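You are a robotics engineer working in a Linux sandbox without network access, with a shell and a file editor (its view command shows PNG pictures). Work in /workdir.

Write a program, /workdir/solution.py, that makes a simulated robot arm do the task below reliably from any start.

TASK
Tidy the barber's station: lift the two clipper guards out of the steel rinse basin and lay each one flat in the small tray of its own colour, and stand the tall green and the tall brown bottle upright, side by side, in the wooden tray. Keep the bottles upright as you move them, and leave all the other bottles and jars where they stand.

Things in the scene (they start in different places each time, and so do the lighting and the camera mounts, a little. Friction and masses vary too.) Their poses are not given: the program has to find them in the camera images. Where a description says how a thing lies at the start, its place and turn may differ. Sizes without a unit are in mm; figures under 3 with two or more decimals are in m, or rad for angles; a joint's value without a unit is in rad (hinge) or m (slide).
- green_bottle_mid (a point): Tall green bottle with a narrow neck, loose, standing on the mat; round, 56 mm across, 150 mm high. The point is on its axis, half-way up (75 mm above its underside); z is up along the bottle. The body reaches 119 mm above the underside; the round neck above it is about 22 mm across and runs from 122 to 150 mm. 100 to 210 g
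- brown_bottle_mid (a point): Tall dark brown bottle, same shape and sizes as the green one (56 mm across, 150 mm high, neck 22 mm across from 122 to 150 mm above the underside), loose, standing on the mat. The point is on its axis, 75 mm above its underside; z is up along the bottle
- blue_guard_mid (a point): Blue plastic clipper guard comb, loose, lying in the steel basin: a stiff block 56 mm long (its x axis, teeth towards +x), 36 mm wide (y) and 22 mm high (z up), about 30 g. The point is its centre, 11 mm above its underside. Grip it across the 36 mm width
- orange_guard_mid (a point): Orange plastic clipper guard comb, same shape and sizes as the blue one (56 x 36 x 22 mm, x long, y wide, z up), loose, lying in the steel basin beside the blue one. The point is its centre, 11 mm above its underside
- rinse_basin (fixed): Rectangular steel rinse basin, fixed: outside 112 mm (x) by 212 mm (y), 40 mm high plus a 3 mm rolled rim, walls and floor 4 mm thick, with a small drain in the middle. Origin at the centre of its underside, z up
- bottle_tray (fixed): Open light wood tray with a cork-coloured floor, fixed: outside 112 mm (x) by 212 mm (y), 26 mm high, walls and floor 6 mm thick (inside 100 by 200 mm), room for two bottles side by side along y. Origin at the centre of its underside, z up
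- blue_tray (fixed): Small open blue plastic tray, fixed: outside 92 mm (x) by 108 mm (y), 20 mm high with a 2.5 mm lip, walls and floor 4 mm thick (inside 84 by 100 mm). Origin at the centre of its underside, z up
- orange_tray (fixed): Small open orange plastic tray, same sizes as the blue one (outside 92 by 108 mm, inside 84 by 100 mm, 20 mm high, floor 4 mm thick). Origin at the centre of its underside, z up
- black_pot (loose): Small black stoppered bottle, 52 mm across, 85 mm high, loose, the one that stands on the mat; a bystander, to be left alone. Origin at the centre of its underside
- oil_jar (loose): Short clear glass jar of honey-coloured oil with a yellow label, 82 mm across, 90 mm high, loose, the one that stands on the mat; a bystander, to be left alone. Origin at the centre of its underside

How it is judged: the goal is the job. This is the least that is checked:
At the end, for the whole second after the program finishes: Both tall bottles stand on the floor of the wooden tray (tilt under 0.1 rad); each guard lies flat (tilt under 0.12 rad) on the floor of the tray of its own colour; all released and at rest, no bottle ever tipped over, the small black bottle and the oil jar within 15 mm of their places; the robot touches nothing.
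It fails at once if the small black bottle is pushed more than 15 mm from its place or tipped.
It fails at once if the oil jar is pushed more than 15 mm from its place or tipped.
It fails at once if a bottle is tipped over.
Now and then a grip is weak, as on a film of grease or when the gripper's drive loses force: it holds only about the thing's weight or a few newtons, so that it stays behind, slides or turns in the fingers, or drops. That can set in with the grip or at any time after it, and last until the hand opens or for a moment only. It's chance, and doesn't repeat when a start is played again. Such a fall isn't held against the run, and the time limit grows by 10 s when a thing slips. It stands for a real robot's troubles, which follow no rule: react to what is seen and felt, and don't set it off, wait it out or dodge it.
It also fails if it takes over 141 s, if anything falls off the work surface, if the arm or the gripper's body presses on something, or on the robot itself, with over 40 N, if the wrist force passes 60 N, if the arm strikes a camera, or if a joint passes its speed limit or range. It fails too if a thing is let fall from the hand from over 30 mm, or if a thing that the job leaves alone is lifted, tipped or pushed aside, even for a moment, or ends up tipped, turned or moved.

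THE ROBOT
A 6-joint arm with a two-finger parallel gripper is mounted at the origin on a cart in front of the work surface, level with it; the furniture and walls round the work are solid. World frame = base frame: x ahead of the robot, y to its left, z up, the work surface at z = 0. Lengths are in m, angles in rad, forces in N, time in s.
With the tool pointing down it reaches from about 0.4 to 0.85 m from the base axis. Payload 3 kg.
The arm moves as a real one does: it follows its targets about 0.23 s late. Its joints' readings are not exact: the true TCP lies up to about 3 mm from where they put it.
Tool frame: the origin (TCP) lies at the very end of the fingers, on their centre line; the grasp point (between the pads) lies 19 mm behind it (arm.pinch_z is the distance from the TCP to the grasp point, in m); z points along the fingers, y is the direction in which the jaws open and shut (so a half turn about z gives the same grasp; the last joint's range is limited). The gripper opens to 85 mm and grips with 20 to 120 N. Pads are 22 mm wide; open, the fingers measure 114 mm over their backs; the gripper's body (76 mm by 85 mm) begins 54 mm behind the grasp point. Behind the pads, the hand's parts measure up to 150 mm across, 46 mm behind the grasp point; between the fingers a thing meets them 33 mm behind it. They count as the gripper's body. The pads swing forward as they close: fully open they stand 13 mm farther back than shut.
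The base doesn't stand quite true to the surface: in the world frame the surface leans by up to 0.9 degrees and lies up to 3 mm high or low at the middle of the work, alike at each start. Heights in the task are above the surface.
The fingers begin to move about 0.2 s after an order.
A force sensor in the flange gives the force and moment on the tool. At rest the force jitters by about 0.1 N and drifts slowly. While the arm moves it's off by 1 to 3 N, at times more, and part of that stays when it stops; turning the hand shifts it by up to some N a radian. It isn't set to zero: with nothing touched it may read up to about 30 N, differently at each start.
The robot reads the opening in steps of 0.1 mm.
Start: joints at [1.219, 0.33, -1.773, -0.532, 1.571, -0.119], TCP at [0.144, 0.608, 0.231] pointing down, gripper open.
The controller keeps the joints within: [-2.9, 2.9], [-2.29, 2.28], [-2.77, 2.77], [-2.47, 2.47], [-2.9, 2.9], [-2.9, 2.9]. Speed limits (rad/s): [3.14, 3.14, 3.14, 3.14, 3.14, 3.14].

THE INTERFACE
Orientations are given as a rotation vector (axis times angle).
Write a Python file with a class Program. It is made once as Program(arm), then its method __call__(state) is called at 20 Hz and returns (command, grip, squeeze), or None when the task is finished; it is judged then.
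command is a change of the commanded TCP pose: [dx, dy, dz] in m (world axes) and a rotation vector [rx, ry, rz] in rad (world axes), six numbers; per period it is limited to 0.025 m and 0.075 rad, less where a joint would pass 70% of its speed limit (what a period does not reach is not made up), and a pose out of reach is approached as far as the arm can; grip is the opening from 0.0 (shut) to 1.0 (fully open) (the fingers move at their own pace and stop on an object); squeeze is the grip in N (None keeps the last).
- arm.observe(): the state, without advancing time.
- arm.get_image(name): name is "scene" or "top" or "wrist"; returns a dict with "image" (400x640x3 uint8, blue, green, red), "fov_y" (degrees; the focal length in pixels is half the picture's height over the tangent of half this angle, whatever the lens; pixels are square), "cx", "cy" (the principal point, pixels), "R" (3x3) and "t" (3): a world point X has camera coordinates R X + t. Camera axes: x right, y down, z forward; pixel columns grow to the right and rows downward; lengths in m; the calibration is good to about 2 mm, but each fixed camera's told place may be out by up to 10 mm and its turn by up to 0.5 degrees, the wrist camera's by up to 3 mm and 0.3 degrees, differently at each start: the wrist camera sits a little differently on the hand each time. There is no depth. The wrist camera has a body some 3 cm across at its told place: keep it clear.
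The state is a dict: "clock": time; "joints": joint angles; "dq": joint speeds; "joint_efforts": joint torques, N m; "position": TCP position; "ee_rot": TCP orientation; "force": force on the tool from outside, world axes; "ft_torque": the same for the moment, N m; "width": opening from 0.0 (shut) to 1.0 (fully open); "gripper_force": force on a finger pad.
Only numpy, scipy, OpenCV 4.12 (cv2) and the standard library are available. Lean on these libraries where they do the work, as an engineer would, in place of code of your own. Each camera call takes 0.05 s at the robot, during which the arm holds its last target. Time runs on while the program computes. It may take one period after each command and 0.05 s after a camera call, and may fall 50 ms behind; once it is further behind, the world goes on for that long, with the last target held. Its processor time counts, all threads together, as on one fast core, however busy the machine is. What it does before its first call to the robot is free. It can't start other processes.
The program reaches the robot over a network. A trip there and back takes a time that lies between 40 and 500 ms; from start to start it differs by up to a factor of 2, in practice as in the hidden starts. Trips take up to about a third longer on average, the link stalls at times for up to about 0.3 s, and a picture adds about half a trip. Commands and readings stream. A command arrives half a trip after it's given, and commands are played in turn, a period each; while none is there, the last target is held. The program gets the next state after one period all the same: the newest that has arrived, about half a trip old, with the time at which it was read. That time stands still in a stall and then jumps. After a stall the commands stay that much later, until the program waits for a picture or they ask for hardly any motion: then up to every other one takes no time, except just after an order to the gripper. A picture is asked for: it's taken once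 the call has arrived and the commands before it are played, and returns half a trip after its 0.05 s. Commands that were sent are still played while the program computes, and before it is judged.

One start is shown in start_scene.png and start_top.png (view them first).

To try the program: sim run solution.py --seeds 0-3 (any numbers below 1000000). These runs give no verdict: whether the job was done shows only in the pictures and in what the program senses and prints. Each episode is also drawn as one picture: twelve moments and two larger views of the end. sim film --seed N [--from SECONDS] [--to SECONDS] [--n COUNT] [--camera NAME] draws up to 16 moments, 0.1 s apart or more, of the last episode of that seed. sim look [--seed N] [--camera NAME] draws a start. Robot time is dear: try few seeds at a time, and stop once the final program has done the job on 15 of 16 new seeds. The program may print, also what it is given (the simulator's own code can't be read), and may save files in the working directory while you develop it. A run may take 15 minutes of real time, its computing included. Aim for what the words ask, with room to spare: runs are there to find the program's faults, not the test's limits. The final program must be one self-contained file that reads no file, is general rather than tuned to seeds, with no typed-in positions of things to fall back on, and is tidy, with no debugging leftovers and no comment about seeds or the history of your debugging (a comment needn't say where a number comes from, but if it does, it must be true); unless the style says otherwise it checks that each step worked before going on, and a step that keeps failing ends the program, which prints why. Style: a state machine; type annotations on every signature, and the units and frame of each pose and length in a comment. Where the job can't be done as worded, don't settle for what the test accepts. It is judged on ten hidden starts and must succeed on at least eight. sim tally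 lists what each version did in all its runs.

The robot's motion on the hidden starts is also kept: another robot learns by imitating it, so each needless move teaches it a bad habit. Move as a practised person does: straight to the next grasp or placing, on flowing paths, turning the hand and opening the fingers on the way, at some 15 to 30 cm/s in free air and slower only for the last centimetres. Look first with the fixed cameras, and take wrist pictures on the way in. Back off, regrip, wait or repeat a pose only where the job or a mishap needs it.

View /workdir/start_scene.png

View /workdir/start_top.png

```bash
cd /workdir; ls -la; sim --help; sim run --help; sim look --help; sim film --help; nproc; python3 -V
```

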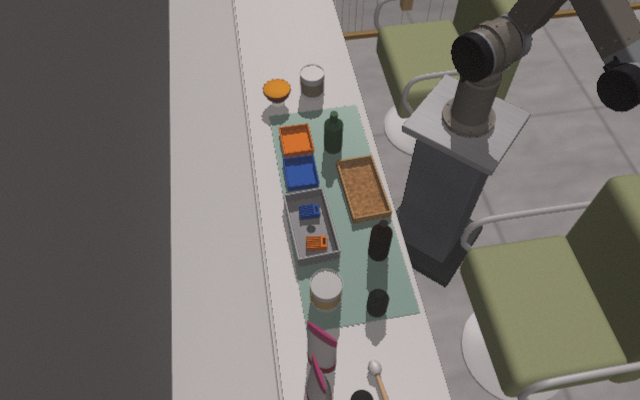

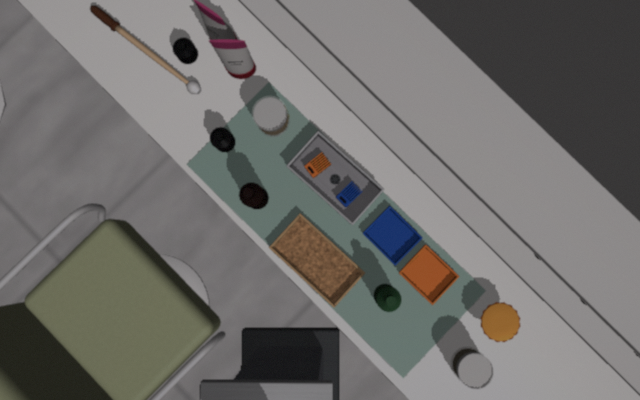

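```text
total 672
drwxr-xr-x  3 agent agent   4096 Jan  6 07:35 .
drwxr-xr-x 23 root  root    4096 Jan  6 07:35 ..
drwxr-xr-x  2 agent agent   4096 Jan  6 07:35 pics
-rw-r--r--  1 agent agent 358877 Jan  1  1970 start_scene.png
-rw-r--r--  1 agent agent 313903 Jan  1  1970 start_top.png
usage: sim [-h] {run,look,film,tally} ...

positional arguments:
  {run,look,film,tally}

options:
  -h, --help            show this help message and exit
usage: sim run [-h] [--seeds SEEDS] [--film] program

positional arguments:
  program

options:
  -h, --help     show this help message and exit
  --seeds SEEDS
  --film
usage: sim look [-h] [--seed SEED] [--camera CAMERA]

options:
  -h, --help       show this help message and exit
  --seed SEED
  --camera CAMERA
usage: sim film [-h] [--seed SEED] [--from START] [--to STOP] [--n N]
                [--camera CAMERA]

options:
  -h, --help       show this help message and exit
  --seed SEED
  --from START
  --to STOP
  --n N
  --camera CAMERA
4
Python 3.13.15
```

```bash
cd /workdir; mkdir -p d; cat > probe.py <<'E'
import numpy as np, cv2, pickle, time, os
class Program:
    def __init__(s, arm):
        s.arm=arm
    def __call__(s, st):
        print(st, s.arm.pinch_z, [a for a in dir(s.arm) if not a.startswith('_')])
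        d={}
        for n in ('scene','top','wrist'):
            d[n]=s.arm.get_image(n); print(n,{k:v for k,v in d[n].items() if k!='image'}, s.arm.observe()['clock'])
        d['st']=st
        k=len([f for f in os.listdir('d') if f.startswith('p')])
        pickle.dump(d,open(f'd/p{k}.pk','wb'))
        return None
E
sim run probe.py --seeds 0-3; ls d pics; sim look --seed 5; sim tally
```

```text
seed 0: ran (1.8 s)
  peaks (forces smoothed over 0.04 s; joint_speed as a share of its limit): {'wrist_N': 0.04, 'joint_speed': 0.0}
  printed:
    {'clock': 0.0, 'joints': array([ 1.21911897,  0.33038046, -1.77327017, -0.53166817,  1.57080023,
           -0.11901698]), 'dq': array([ 1.16938213e-03, -7.36730060e-04, -2.38965812e-03, -2.20783740e-03,
           -2.30622429e-03, -5.80549243e-05]), 'joint_efforts': array([-2.58159967e-01, -4.90207030e+01,  2.30760800e+01, -5.66263347e+00,
           -4.54490143e-03,  5.30596505e-03]), 'position': array([0.14404125, 0.60793233, 0.23073621]), 'ee_rot': array([ 2.46378154e+00,  1.94820633e+00, -1.59124223e-03]), 'force': array([  4.31043309,   7.65366522, -12.77963766]), 'ft_torque': array([ 0.19890106, -0.25650061, -0.0850752 ]), 'gripper_force': 0.0, 'width': 0.9998126463700234} 0.0187 ['PlanningError', 'get_image', 'observe', 'pinch_z']
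    scene {'fov_y': 41.62088466959687, 'cx': 326.2029088368859, 'cy': 200.13134404219207, 'R': array([[-0.52545634,  0.85078136, -0.00816774],
           [ 0.69037871,  0.4207391 , -0.58852005],
           [-0.49726541, -0.31488042, -0.80844136]]), 't': array([ 0.42436206, -0.26950927,  1.74187918])} 0.125
    top {'fov_y': 38.82221133425374, 'cx': 328.02533330504156, 'cy': 198.8989558387176, 'R': array([[-1.26834752e-04, -9.99967135e-01,  8.10636295e-03],
           [-9.97690045e-01, -4.24132005e-04, -6.79293338e-02],
           [ 6.79305395e-02, -8.09625341e-03, -9.97657202e-01]]), 't': array([-0.13192665,  0.59719087,  1.35322662])} 0.2667
    wrist {'fov_y': 68.52824459071822, 'cx': 315.97567349030516, 'cy': 200.26665894432912, 'R': array([[ 0.97295866, -0.23097665,  0.00110524],
           [-0.22042322, -0.92705242,  0.30329428],
           [-0.06902929, -0.29533642, -0.9528963 ]]), 't': array([0.02094496, 0.55780299, 0.57014435])} 0.4583
seed 1: ran (1.67 s)
  peaks (forces smoothed over 0.04 s; joint_speed as a share of its limit): {'wrist_N': 0.04, 'joint_speed': 0.0}
  printed:
    {'clock': 0.0, 'joints': array([ 1.21912682,  0.33038766, -1.77328112, -0.53167598,  1.57080245,
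           -0.11899621]), 'dq': array([-0.00068121,  0.00056781, -0.00199496, -0.00120544,  0.0028434 ,
            0.00227697]), 'joint_efforts': array([-2.55291187e-01, -4.90380505e+01,  2.30826276e+01, -5.66066885e+00,
            1.00737626e-02,  1.23336913e-02]), 'position': array([0.14403505, 0.60793102, 0.23072805]), 'ee_rot': array([ 2.46379135e+00,  1.94818823e+00, -1.60688059e-03]), 'force': array([ 0.96543152, -7.74634763, -3.30754075]), 'ft_torque': array([-0.07349013,  0.03176986, -0.07325087]), 'gripper_force': 0.0, 'width': 0.9998126463700234} 0.0187 ['PlanningError', 'get_image', 'observe', 'pinch_z']
    scene {'fov_y': 41.62088466959687, 'cx': 326.2029088368859, 'cy': 200.13134404219207, 'R': array([[-5.52950903e-01,  8.33213422e-01,  8.32018663e-04],
           [ 6.85025218e-01,  4.55175794e-01, -5.68819344e-01],
           [-4.74326627e-01, -3.13959216e-01, -8.22462073e-01]]), 't': array([ 0.44704122, -0.31969718,  1.74336055])} 0.1
    top {'fov_y': 38.82221133425374, 'cx': 328.02533330504156, 'cy': 198.8989558387176, 'R': array([[-0.01909976, -0.99976872,  0.00988427],
           [-0.99886143,  0.0186483 , -0.04391006],
           [ 0.04371557, -0.01071168, -0.99898659]]), 't': array([-0.13407273,  0.56127161,  1.3595435 ])} 0.225
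    wrist {'fov_y': 68.52824459071822, 'cx': 315.97567349030516, 'cy': 200.26665894432912, 'R': array([[ 0.97295867, -0.23097662,  0.00110499],
           [-0.2204231 , -0.92705243,  0.30329433],
           [-0.06902951, -0.29533641, -0.95289629]]), 't': array([0.02094209, 0.55780282, 0.57014351])} 0.35
seed 2: ran (1.86 s)
  peaks (forces smoothed over 0.04 s; joint_speed as a share of its limit): {'wrist_N': 0.04, 'joint_speed': 0.0}
  printed:
    {'clock': 0.0, 'joints': array([ 1.21913739,  0.33038792, -1.77327607, -0.5316689 ,  1.5707939 ,
           -0.11898991]), 'dq': array([-0.00101493, -0.00110302,  0.00199205, -0.00012852,  0.0015467 ,
           -0.00202581]), 'joint_efforts': array([-2.58112443e-01, -4.90497117e+01,  2.30755630e+01, -5.66289720e+00,
           -3.34451300e-03, -9.51506262e-03]), 'position': array([0.14403055, 0.60793219, 0.23072878]), 'ee_rot': array([ 2.46378052e+00,  1.94818823e+00, -1.60293637e-03]), 'force': array([ -0.32792119,  -2.58195494, -11.08686615]), 'ft_torque': array([ 0.0762577 ,  0.16007826, -0.0375724 ]), 'gripper_force': 0.0, 'width': 0.9998126463700234} 0.0187 ['PlanningError', 'get_image', 'observe', 'pinch_z']
    scene {'fov_y': 41.62088466959687, 'cx': 326.2029088368859, 'cy': 200.13134404219207, 'R': array([[-0.56027773,  0.82826251,  0.0083709 ],
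           [ 0.67613805,  0.46316418, -0.5729889 ],
           [-0.47846233, -0.31537303, -0.81952038]]), 't': array([ 0.44902018, -0.27828006,  1.73384898])} 0.2167
    top {'fov_y': 38.82221133425374, 'cx': 328.02533330504156, 'cy': 198.8989558387176, 'R': array([[-3.00384325e-02, -9.99548327e-01,  9.13587035e-04],
           [-9.97286027e-01,  2.99089557e-02, -6.72758142e-02],
           [ 6.72181031e-02, -2.93196758e-03, -9.97733998e-01]]), 't': array([-0.12570831,  0.58688667,  1.38114879])} 0.3583
    wrist {'fov_y': 68.52824459071822, 'cx': 315.97567349030516, 'cy': 200.26665894432912, 'R': array([[ 0.97295872, -0.2309764 ,  0.00110507],
           [-0.22042294, -0.92705253,  0.30329415],
           [-0.06902934, -0.29533627, -0.95289634]]), 't': array([0.02094578, 0.55780686, 0.57014009])} 0.525
seed 3: ran (1.65 s)
  peaks (forces smoothed over 0.04 s; joint_speed as a share of its limit): {'wrist_N': 0.04, 'joint_speed': 0.0}
  printed:
    {'clock': 0.0, 'joints': array([ 1.21912977,  0.33038651, -1.77328391, -0.53166979,  1.57081301,
           -0.11900035]), 'dq': array([-0.00145565,  0.00143316,  0.00058313,  0.00040419, -0.0006035 ,
           -0.00139737]), 'joint_efforts': array([-2.69184766e-01, -4.90693036e+01,  2.30725827e+01, -5.64805544e+00,
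            2.89816131e-03, -1.88281760e-03]), 'position': array([0.14403016, 0.60792998, 0.23072592]), 'ee_rot': array([ 2.46378830e+00,  1.94820000e+00, -1.62605837e-03]), 'force': array([3.74935075, 0.28972321, 0.94548193]), 'ft_torque': array([-1.66023907e-05, -4.94828110e-02, -1.88812842e-02]), 'gripper_force': 0.0, 'width': 0.9998126463700234} 0.0187 ['PlanningError', 'get_image', 'observe', 'pinch_z']
    scene {'fov_y': 41.62088466959687, 'cx': 326.2029088368859, 'cy': 200.13134404219207, 'R': array([[-0.55274239,  0.83332235,  0.00705031],
           [ 0.6773448 ,  0.45417886, -0.57872756],
           [-0.48546871, -0.31511177, -0.81549047]]), 't': array([ 0.43505936, -0.2804316 ,  1.75042826])} 0.0917
    top {'fov_y': 38.82221133425374, 'cx': 328.02533330504156, 'cy': 198.8989558387176, 'R': array([[-0.01233206, -0.99990675,  0.00586582],
           [-0.99860347,  0.01201418, -0.05144675],
           [ 0.05137148, -0.00649207, -0.99865851]]), 't': array([-0.14143199,  0.57700985,  1.38291592])} 0.2167
    wrist {'fov_y': 68.52824459071822, 'cx': 315.97567349030516, 'cy': 200.26665894432912, 'R': array([[ 0.97295869, -0.23097657,  0.00110503],
           [-0.22042308, -0.92705249,  0.30329417],
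           [-0.06902943, -0.29533627, -0.95289634]]), 't': array([0.02094571, 0.55780318, 0.57014434])} 0.3333
4 run
d:
p0.pk
p1.pk
p2.pk
p3.pk

pics:
picture: /workdir/pics/look_1.png
version 1, probe.py: 4 runs, on seeds 0-3; peak wrist force 0 N, highest fall 0 mm, largest shift of a thing to be left alone 0 mm
The program as it stands hasn't run.
```

```bash
cd /workdir; cat > v.py <<'E'
import pickle,cv2,numpy as np
rows=[]
for k in range(4):
    d=pickle.load(open(f'd/p{k}.pk','rb'))
    rows.append(np.hstack([d[n]['image'] for n in ('scene','top','wrist')]))
    for n in ('scene','top','wrist'): print(n,-d[n]['R'].T@d[n]['t'])
cv2.imwrite('a.png',np.vstack(rows))
d=pickle.load(open(f'd/p0.pk','rb'))
cv2.imwrite('b.png',cv2.resize(d['top']['image'][40:400,160:540],None,fx=3.5,fy=3.5,interpolation=cv2.INTER_CUBIC))
cv2.imwrite('c.png',cv2.resize(d['scene']['image'][50:360,220:460],None,fx=4,fy=4,interpolation=cv2.INTER_CUBIC))
E
python3 v.py
```

View /workdir/a.png

View /workdir/b.png

View /workdir/c.png

View /workdir/pics/look_1.png

```text
scene [1.28020278 0.31640195 1.26209676]
top [ 0.50341744 -0.13937311  1.41157565]
wrist [0.14193012 0.69033509 0.37408686]
scene [1.29311481 0.32038179 1.25162605]
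top [ 0.49863858 -0.12994548  1.38413641]
wrist [0.14193357 0.69033373 0.37408606]
scene [1.27522345 0.30083741 1.25306164]
top [ 0.50386924 -0.12071296  1.39169251]
wrist [0.1419308  0.69033479 0.37408684]
scene [1.26931316 0.30379199 1.25771449]
top [ 0.4886796  -0.13915521  1.41761722]
wrist [0.14193044 0.69033729 0.3740817 ]
```

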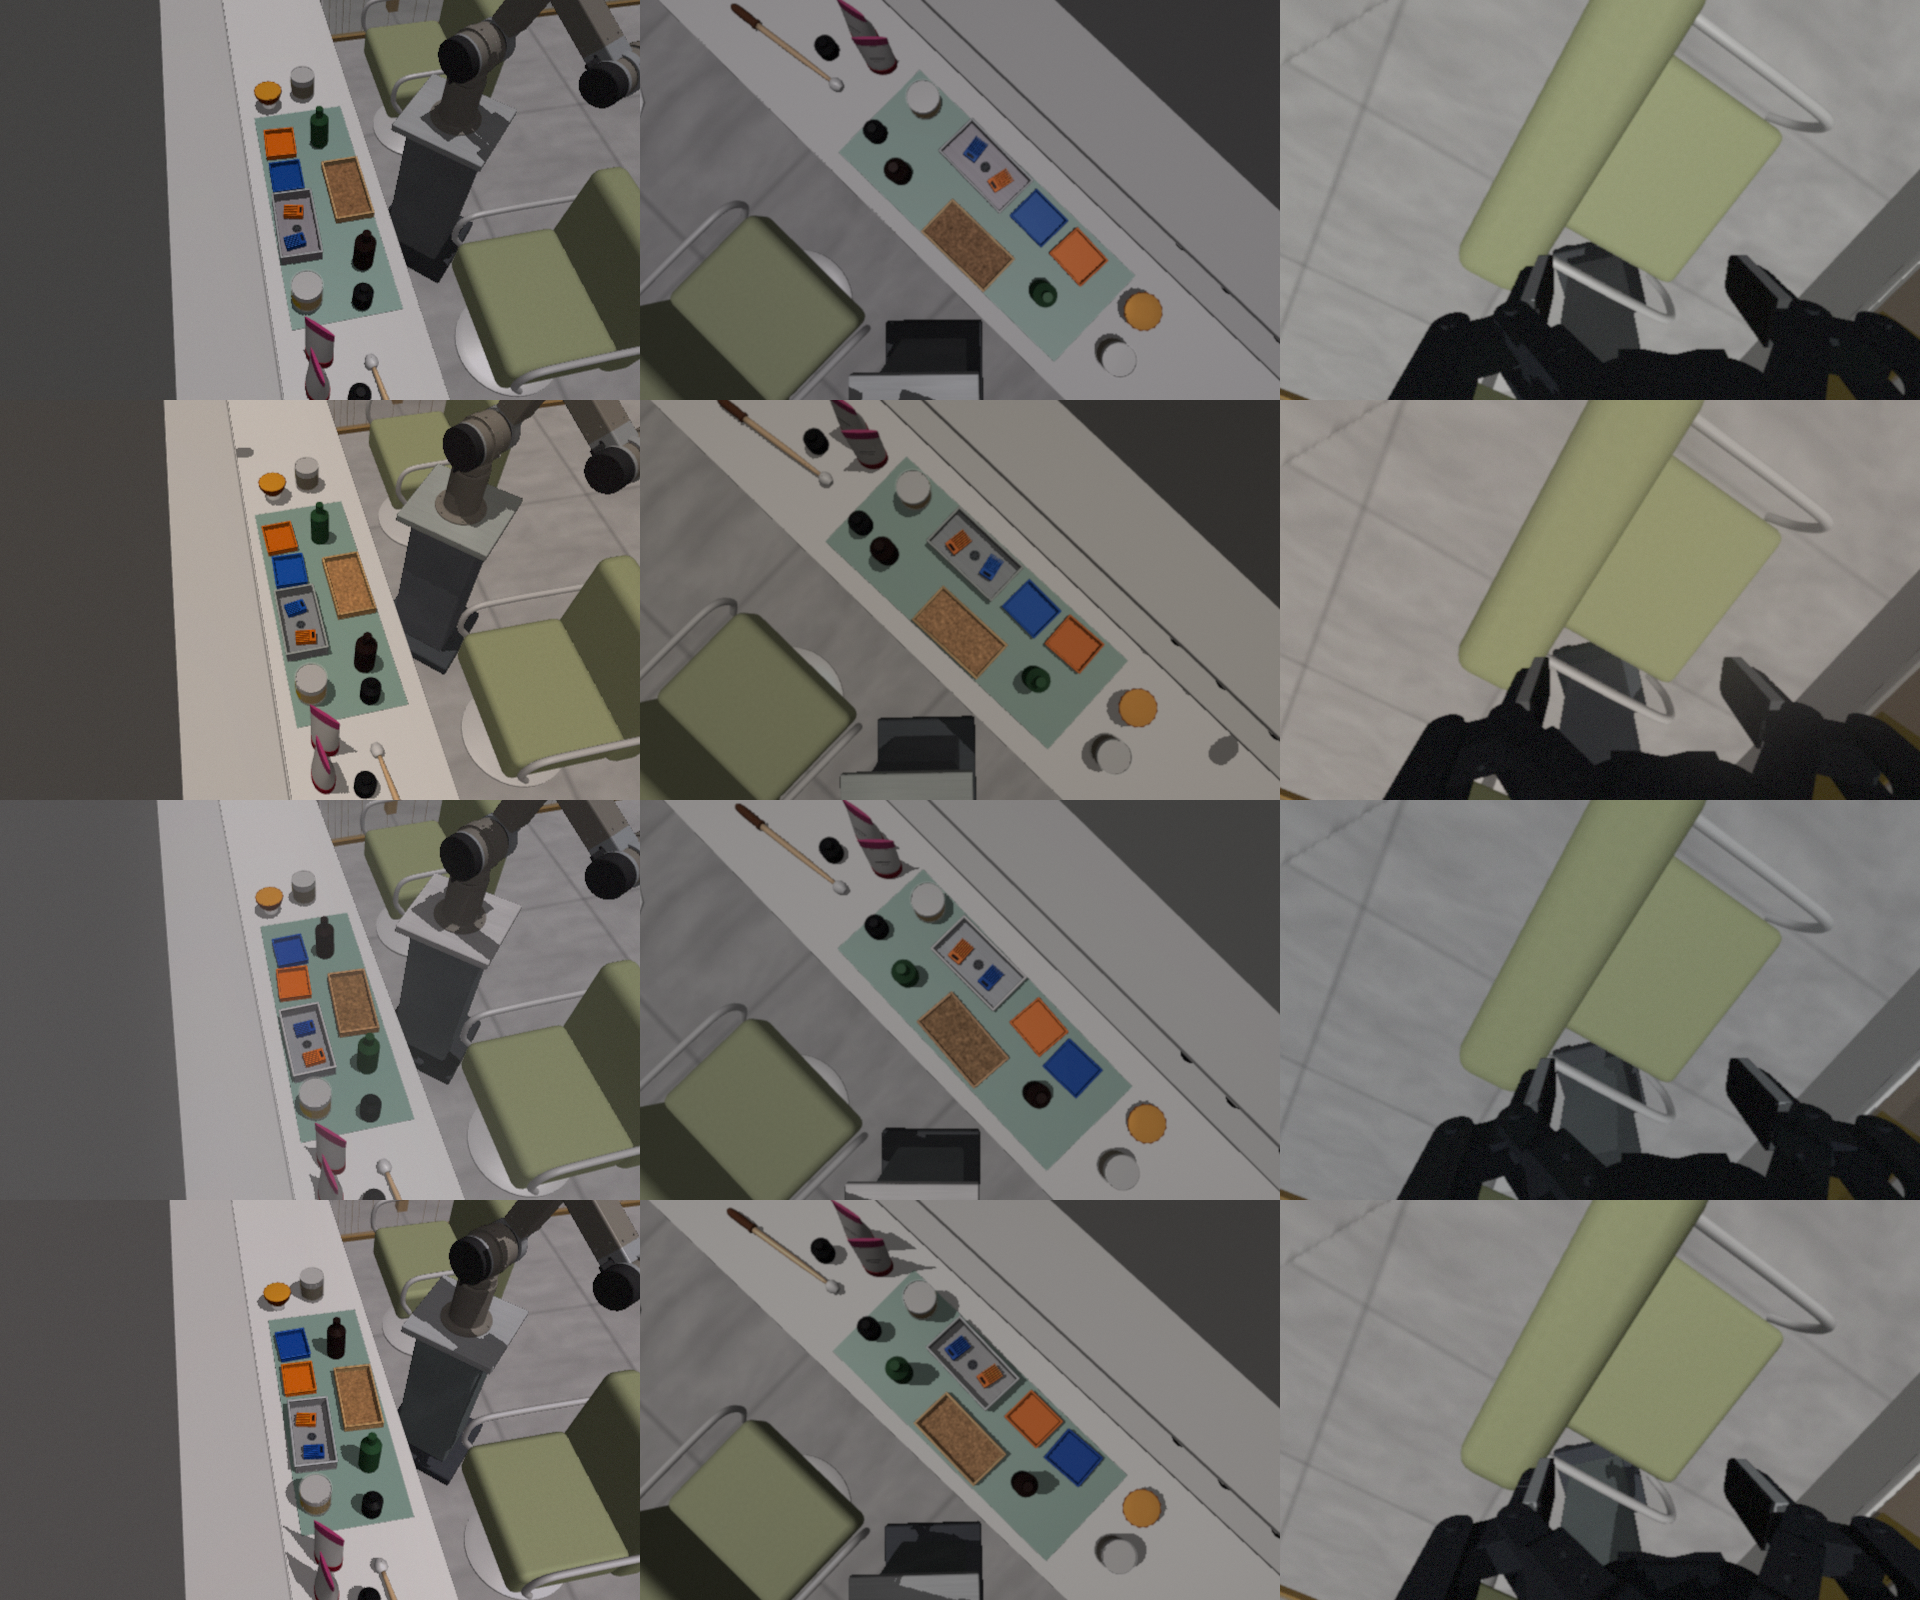

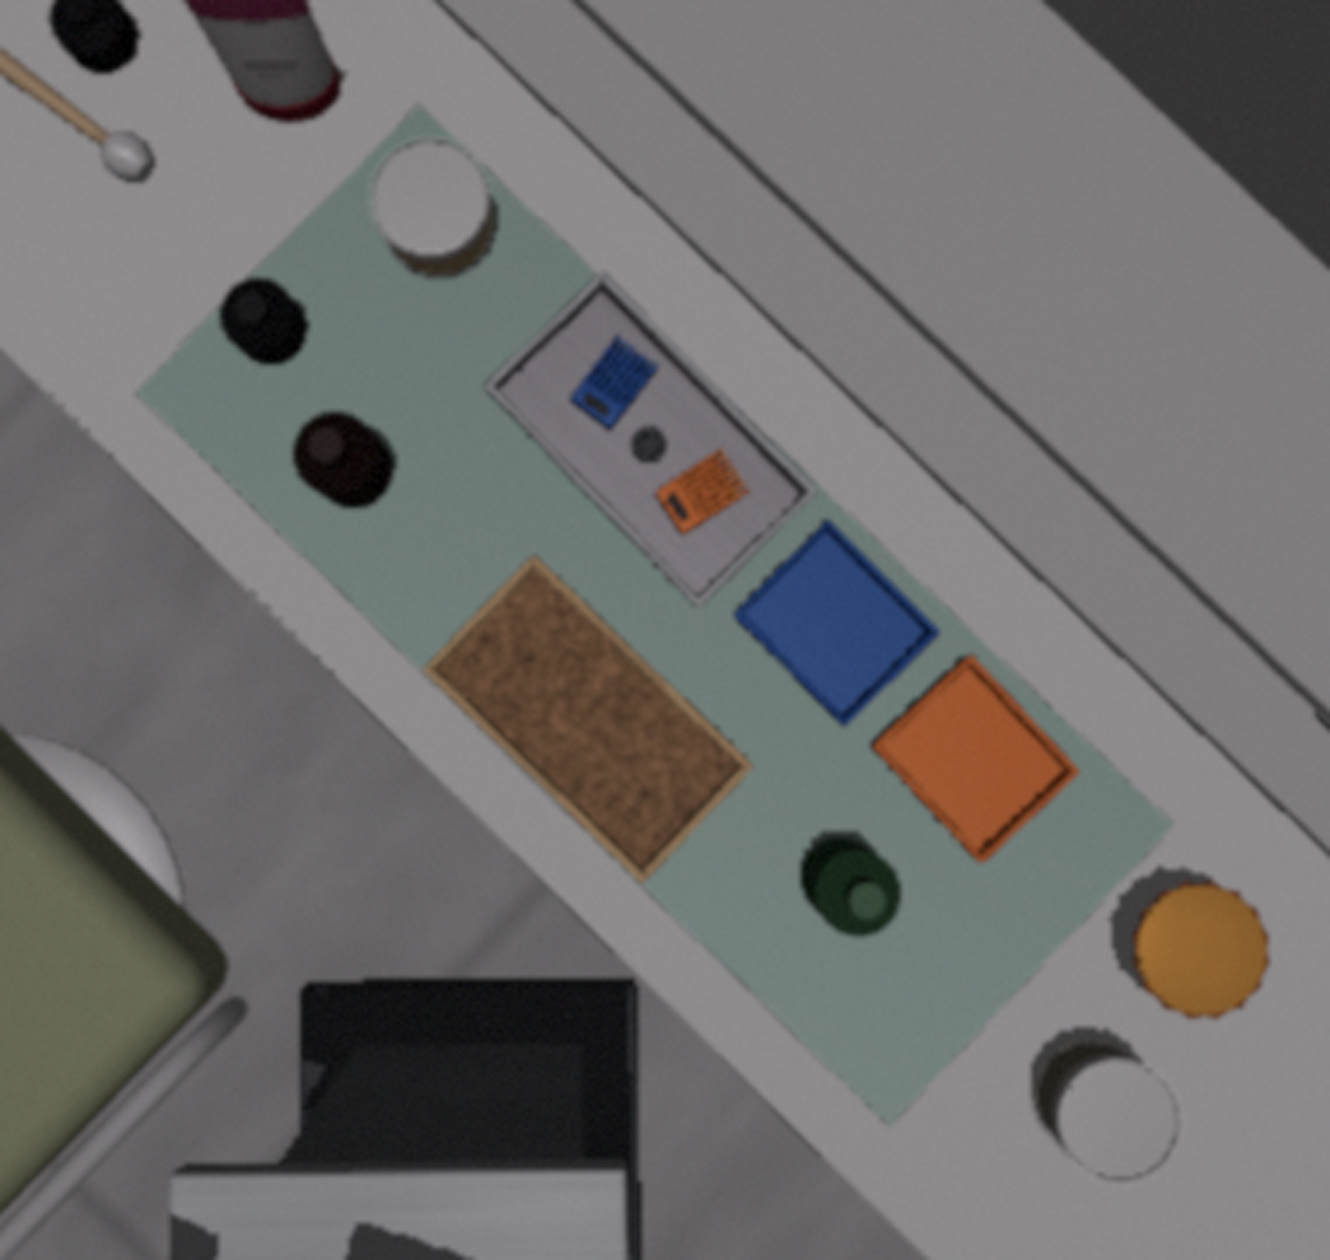

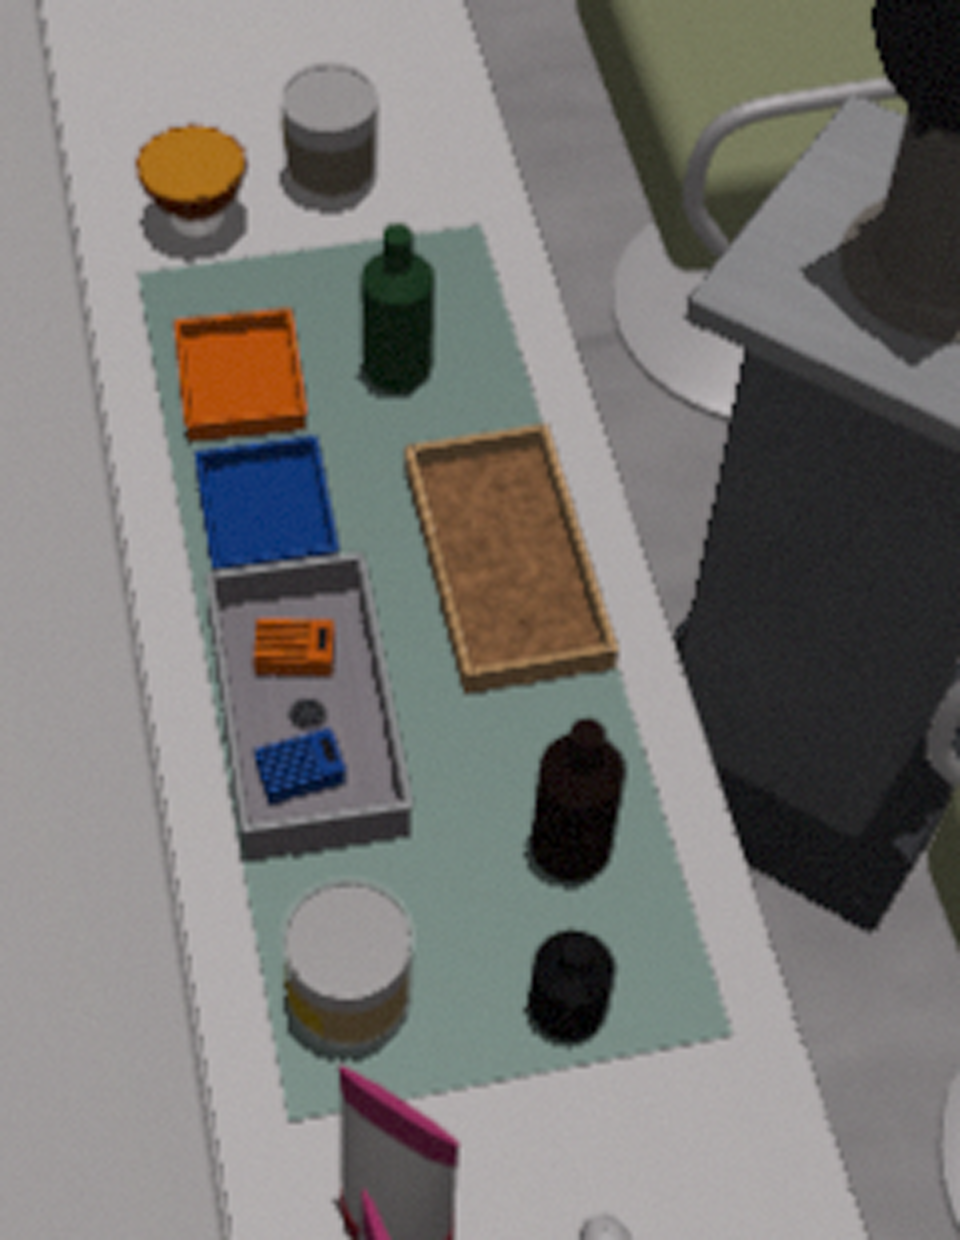

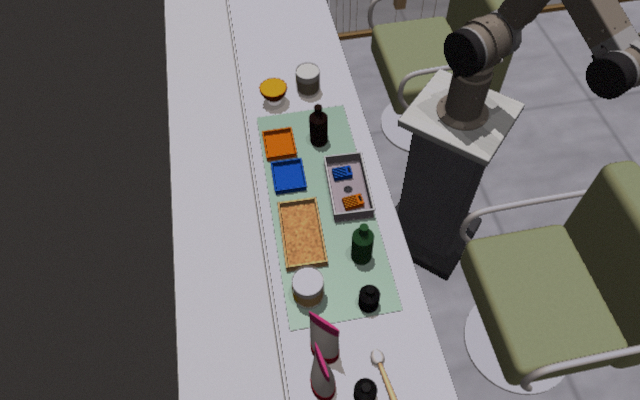

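```bash
cd /workdir; cat > u.py <<'E'
import pickle,cv2,numpy as np
def load(k): return pickle.load(open(f'd/p{k}.pk','rb'))
def F(c): return 200/np.tan(np.radians(c['fov_y'])/2)
def proj(c,X):
    Y=X@c['R'].T+c['t']; return np.stack([F(c)*Y[...,0]/Y[...,2]+c['cx'],F(c)*Y[...,1]/Y[...,2]+c['cy']],-1)
def ray(c,u,v): return -c['R'].T@c['t'], c['R'].T@np.array([(u-c['cx'])/F(c),(v-c['cy'])/F(c),1])
def back(c,u,v,z):
    o,d=ray(c,u,v); return o+d*(z-o[2])/d[2]
def ortho(c,z,x0=0.0,x1=1.1,y0=-.7,y1=.5,s=.00125):
    X,Y=np.meshgrid(np.arange(x1,x0,-s),np.arange(y1,y0,-s),indexing='ij')
    p=proj(c,np.stack([X,Y,X*0+z],-1)).astype('f4')
    return cv2.remap(c['image'],p[...,0],p[...,1],cv2.INTER_CUBIC)
E
python3 -c "
from u import *
d=load(1)
a=np.hstack([ortho(d[n],0) for n in ('top','scene')])
for i in range(0,a.shape[0],80): a[i]=a[i]//2
for i in range(0,a.shape[1],80): a[:,i]=a[:,i]//2
cv2.imwrite('a.png',a)
cv2.imwrite('b.png',np.vstack([cv2.resize(d[n]['image'],None,fx=2,fy=2) for n in ('top','scene')]))
"
```

View /workdir/a.png

View /workdir/b.png

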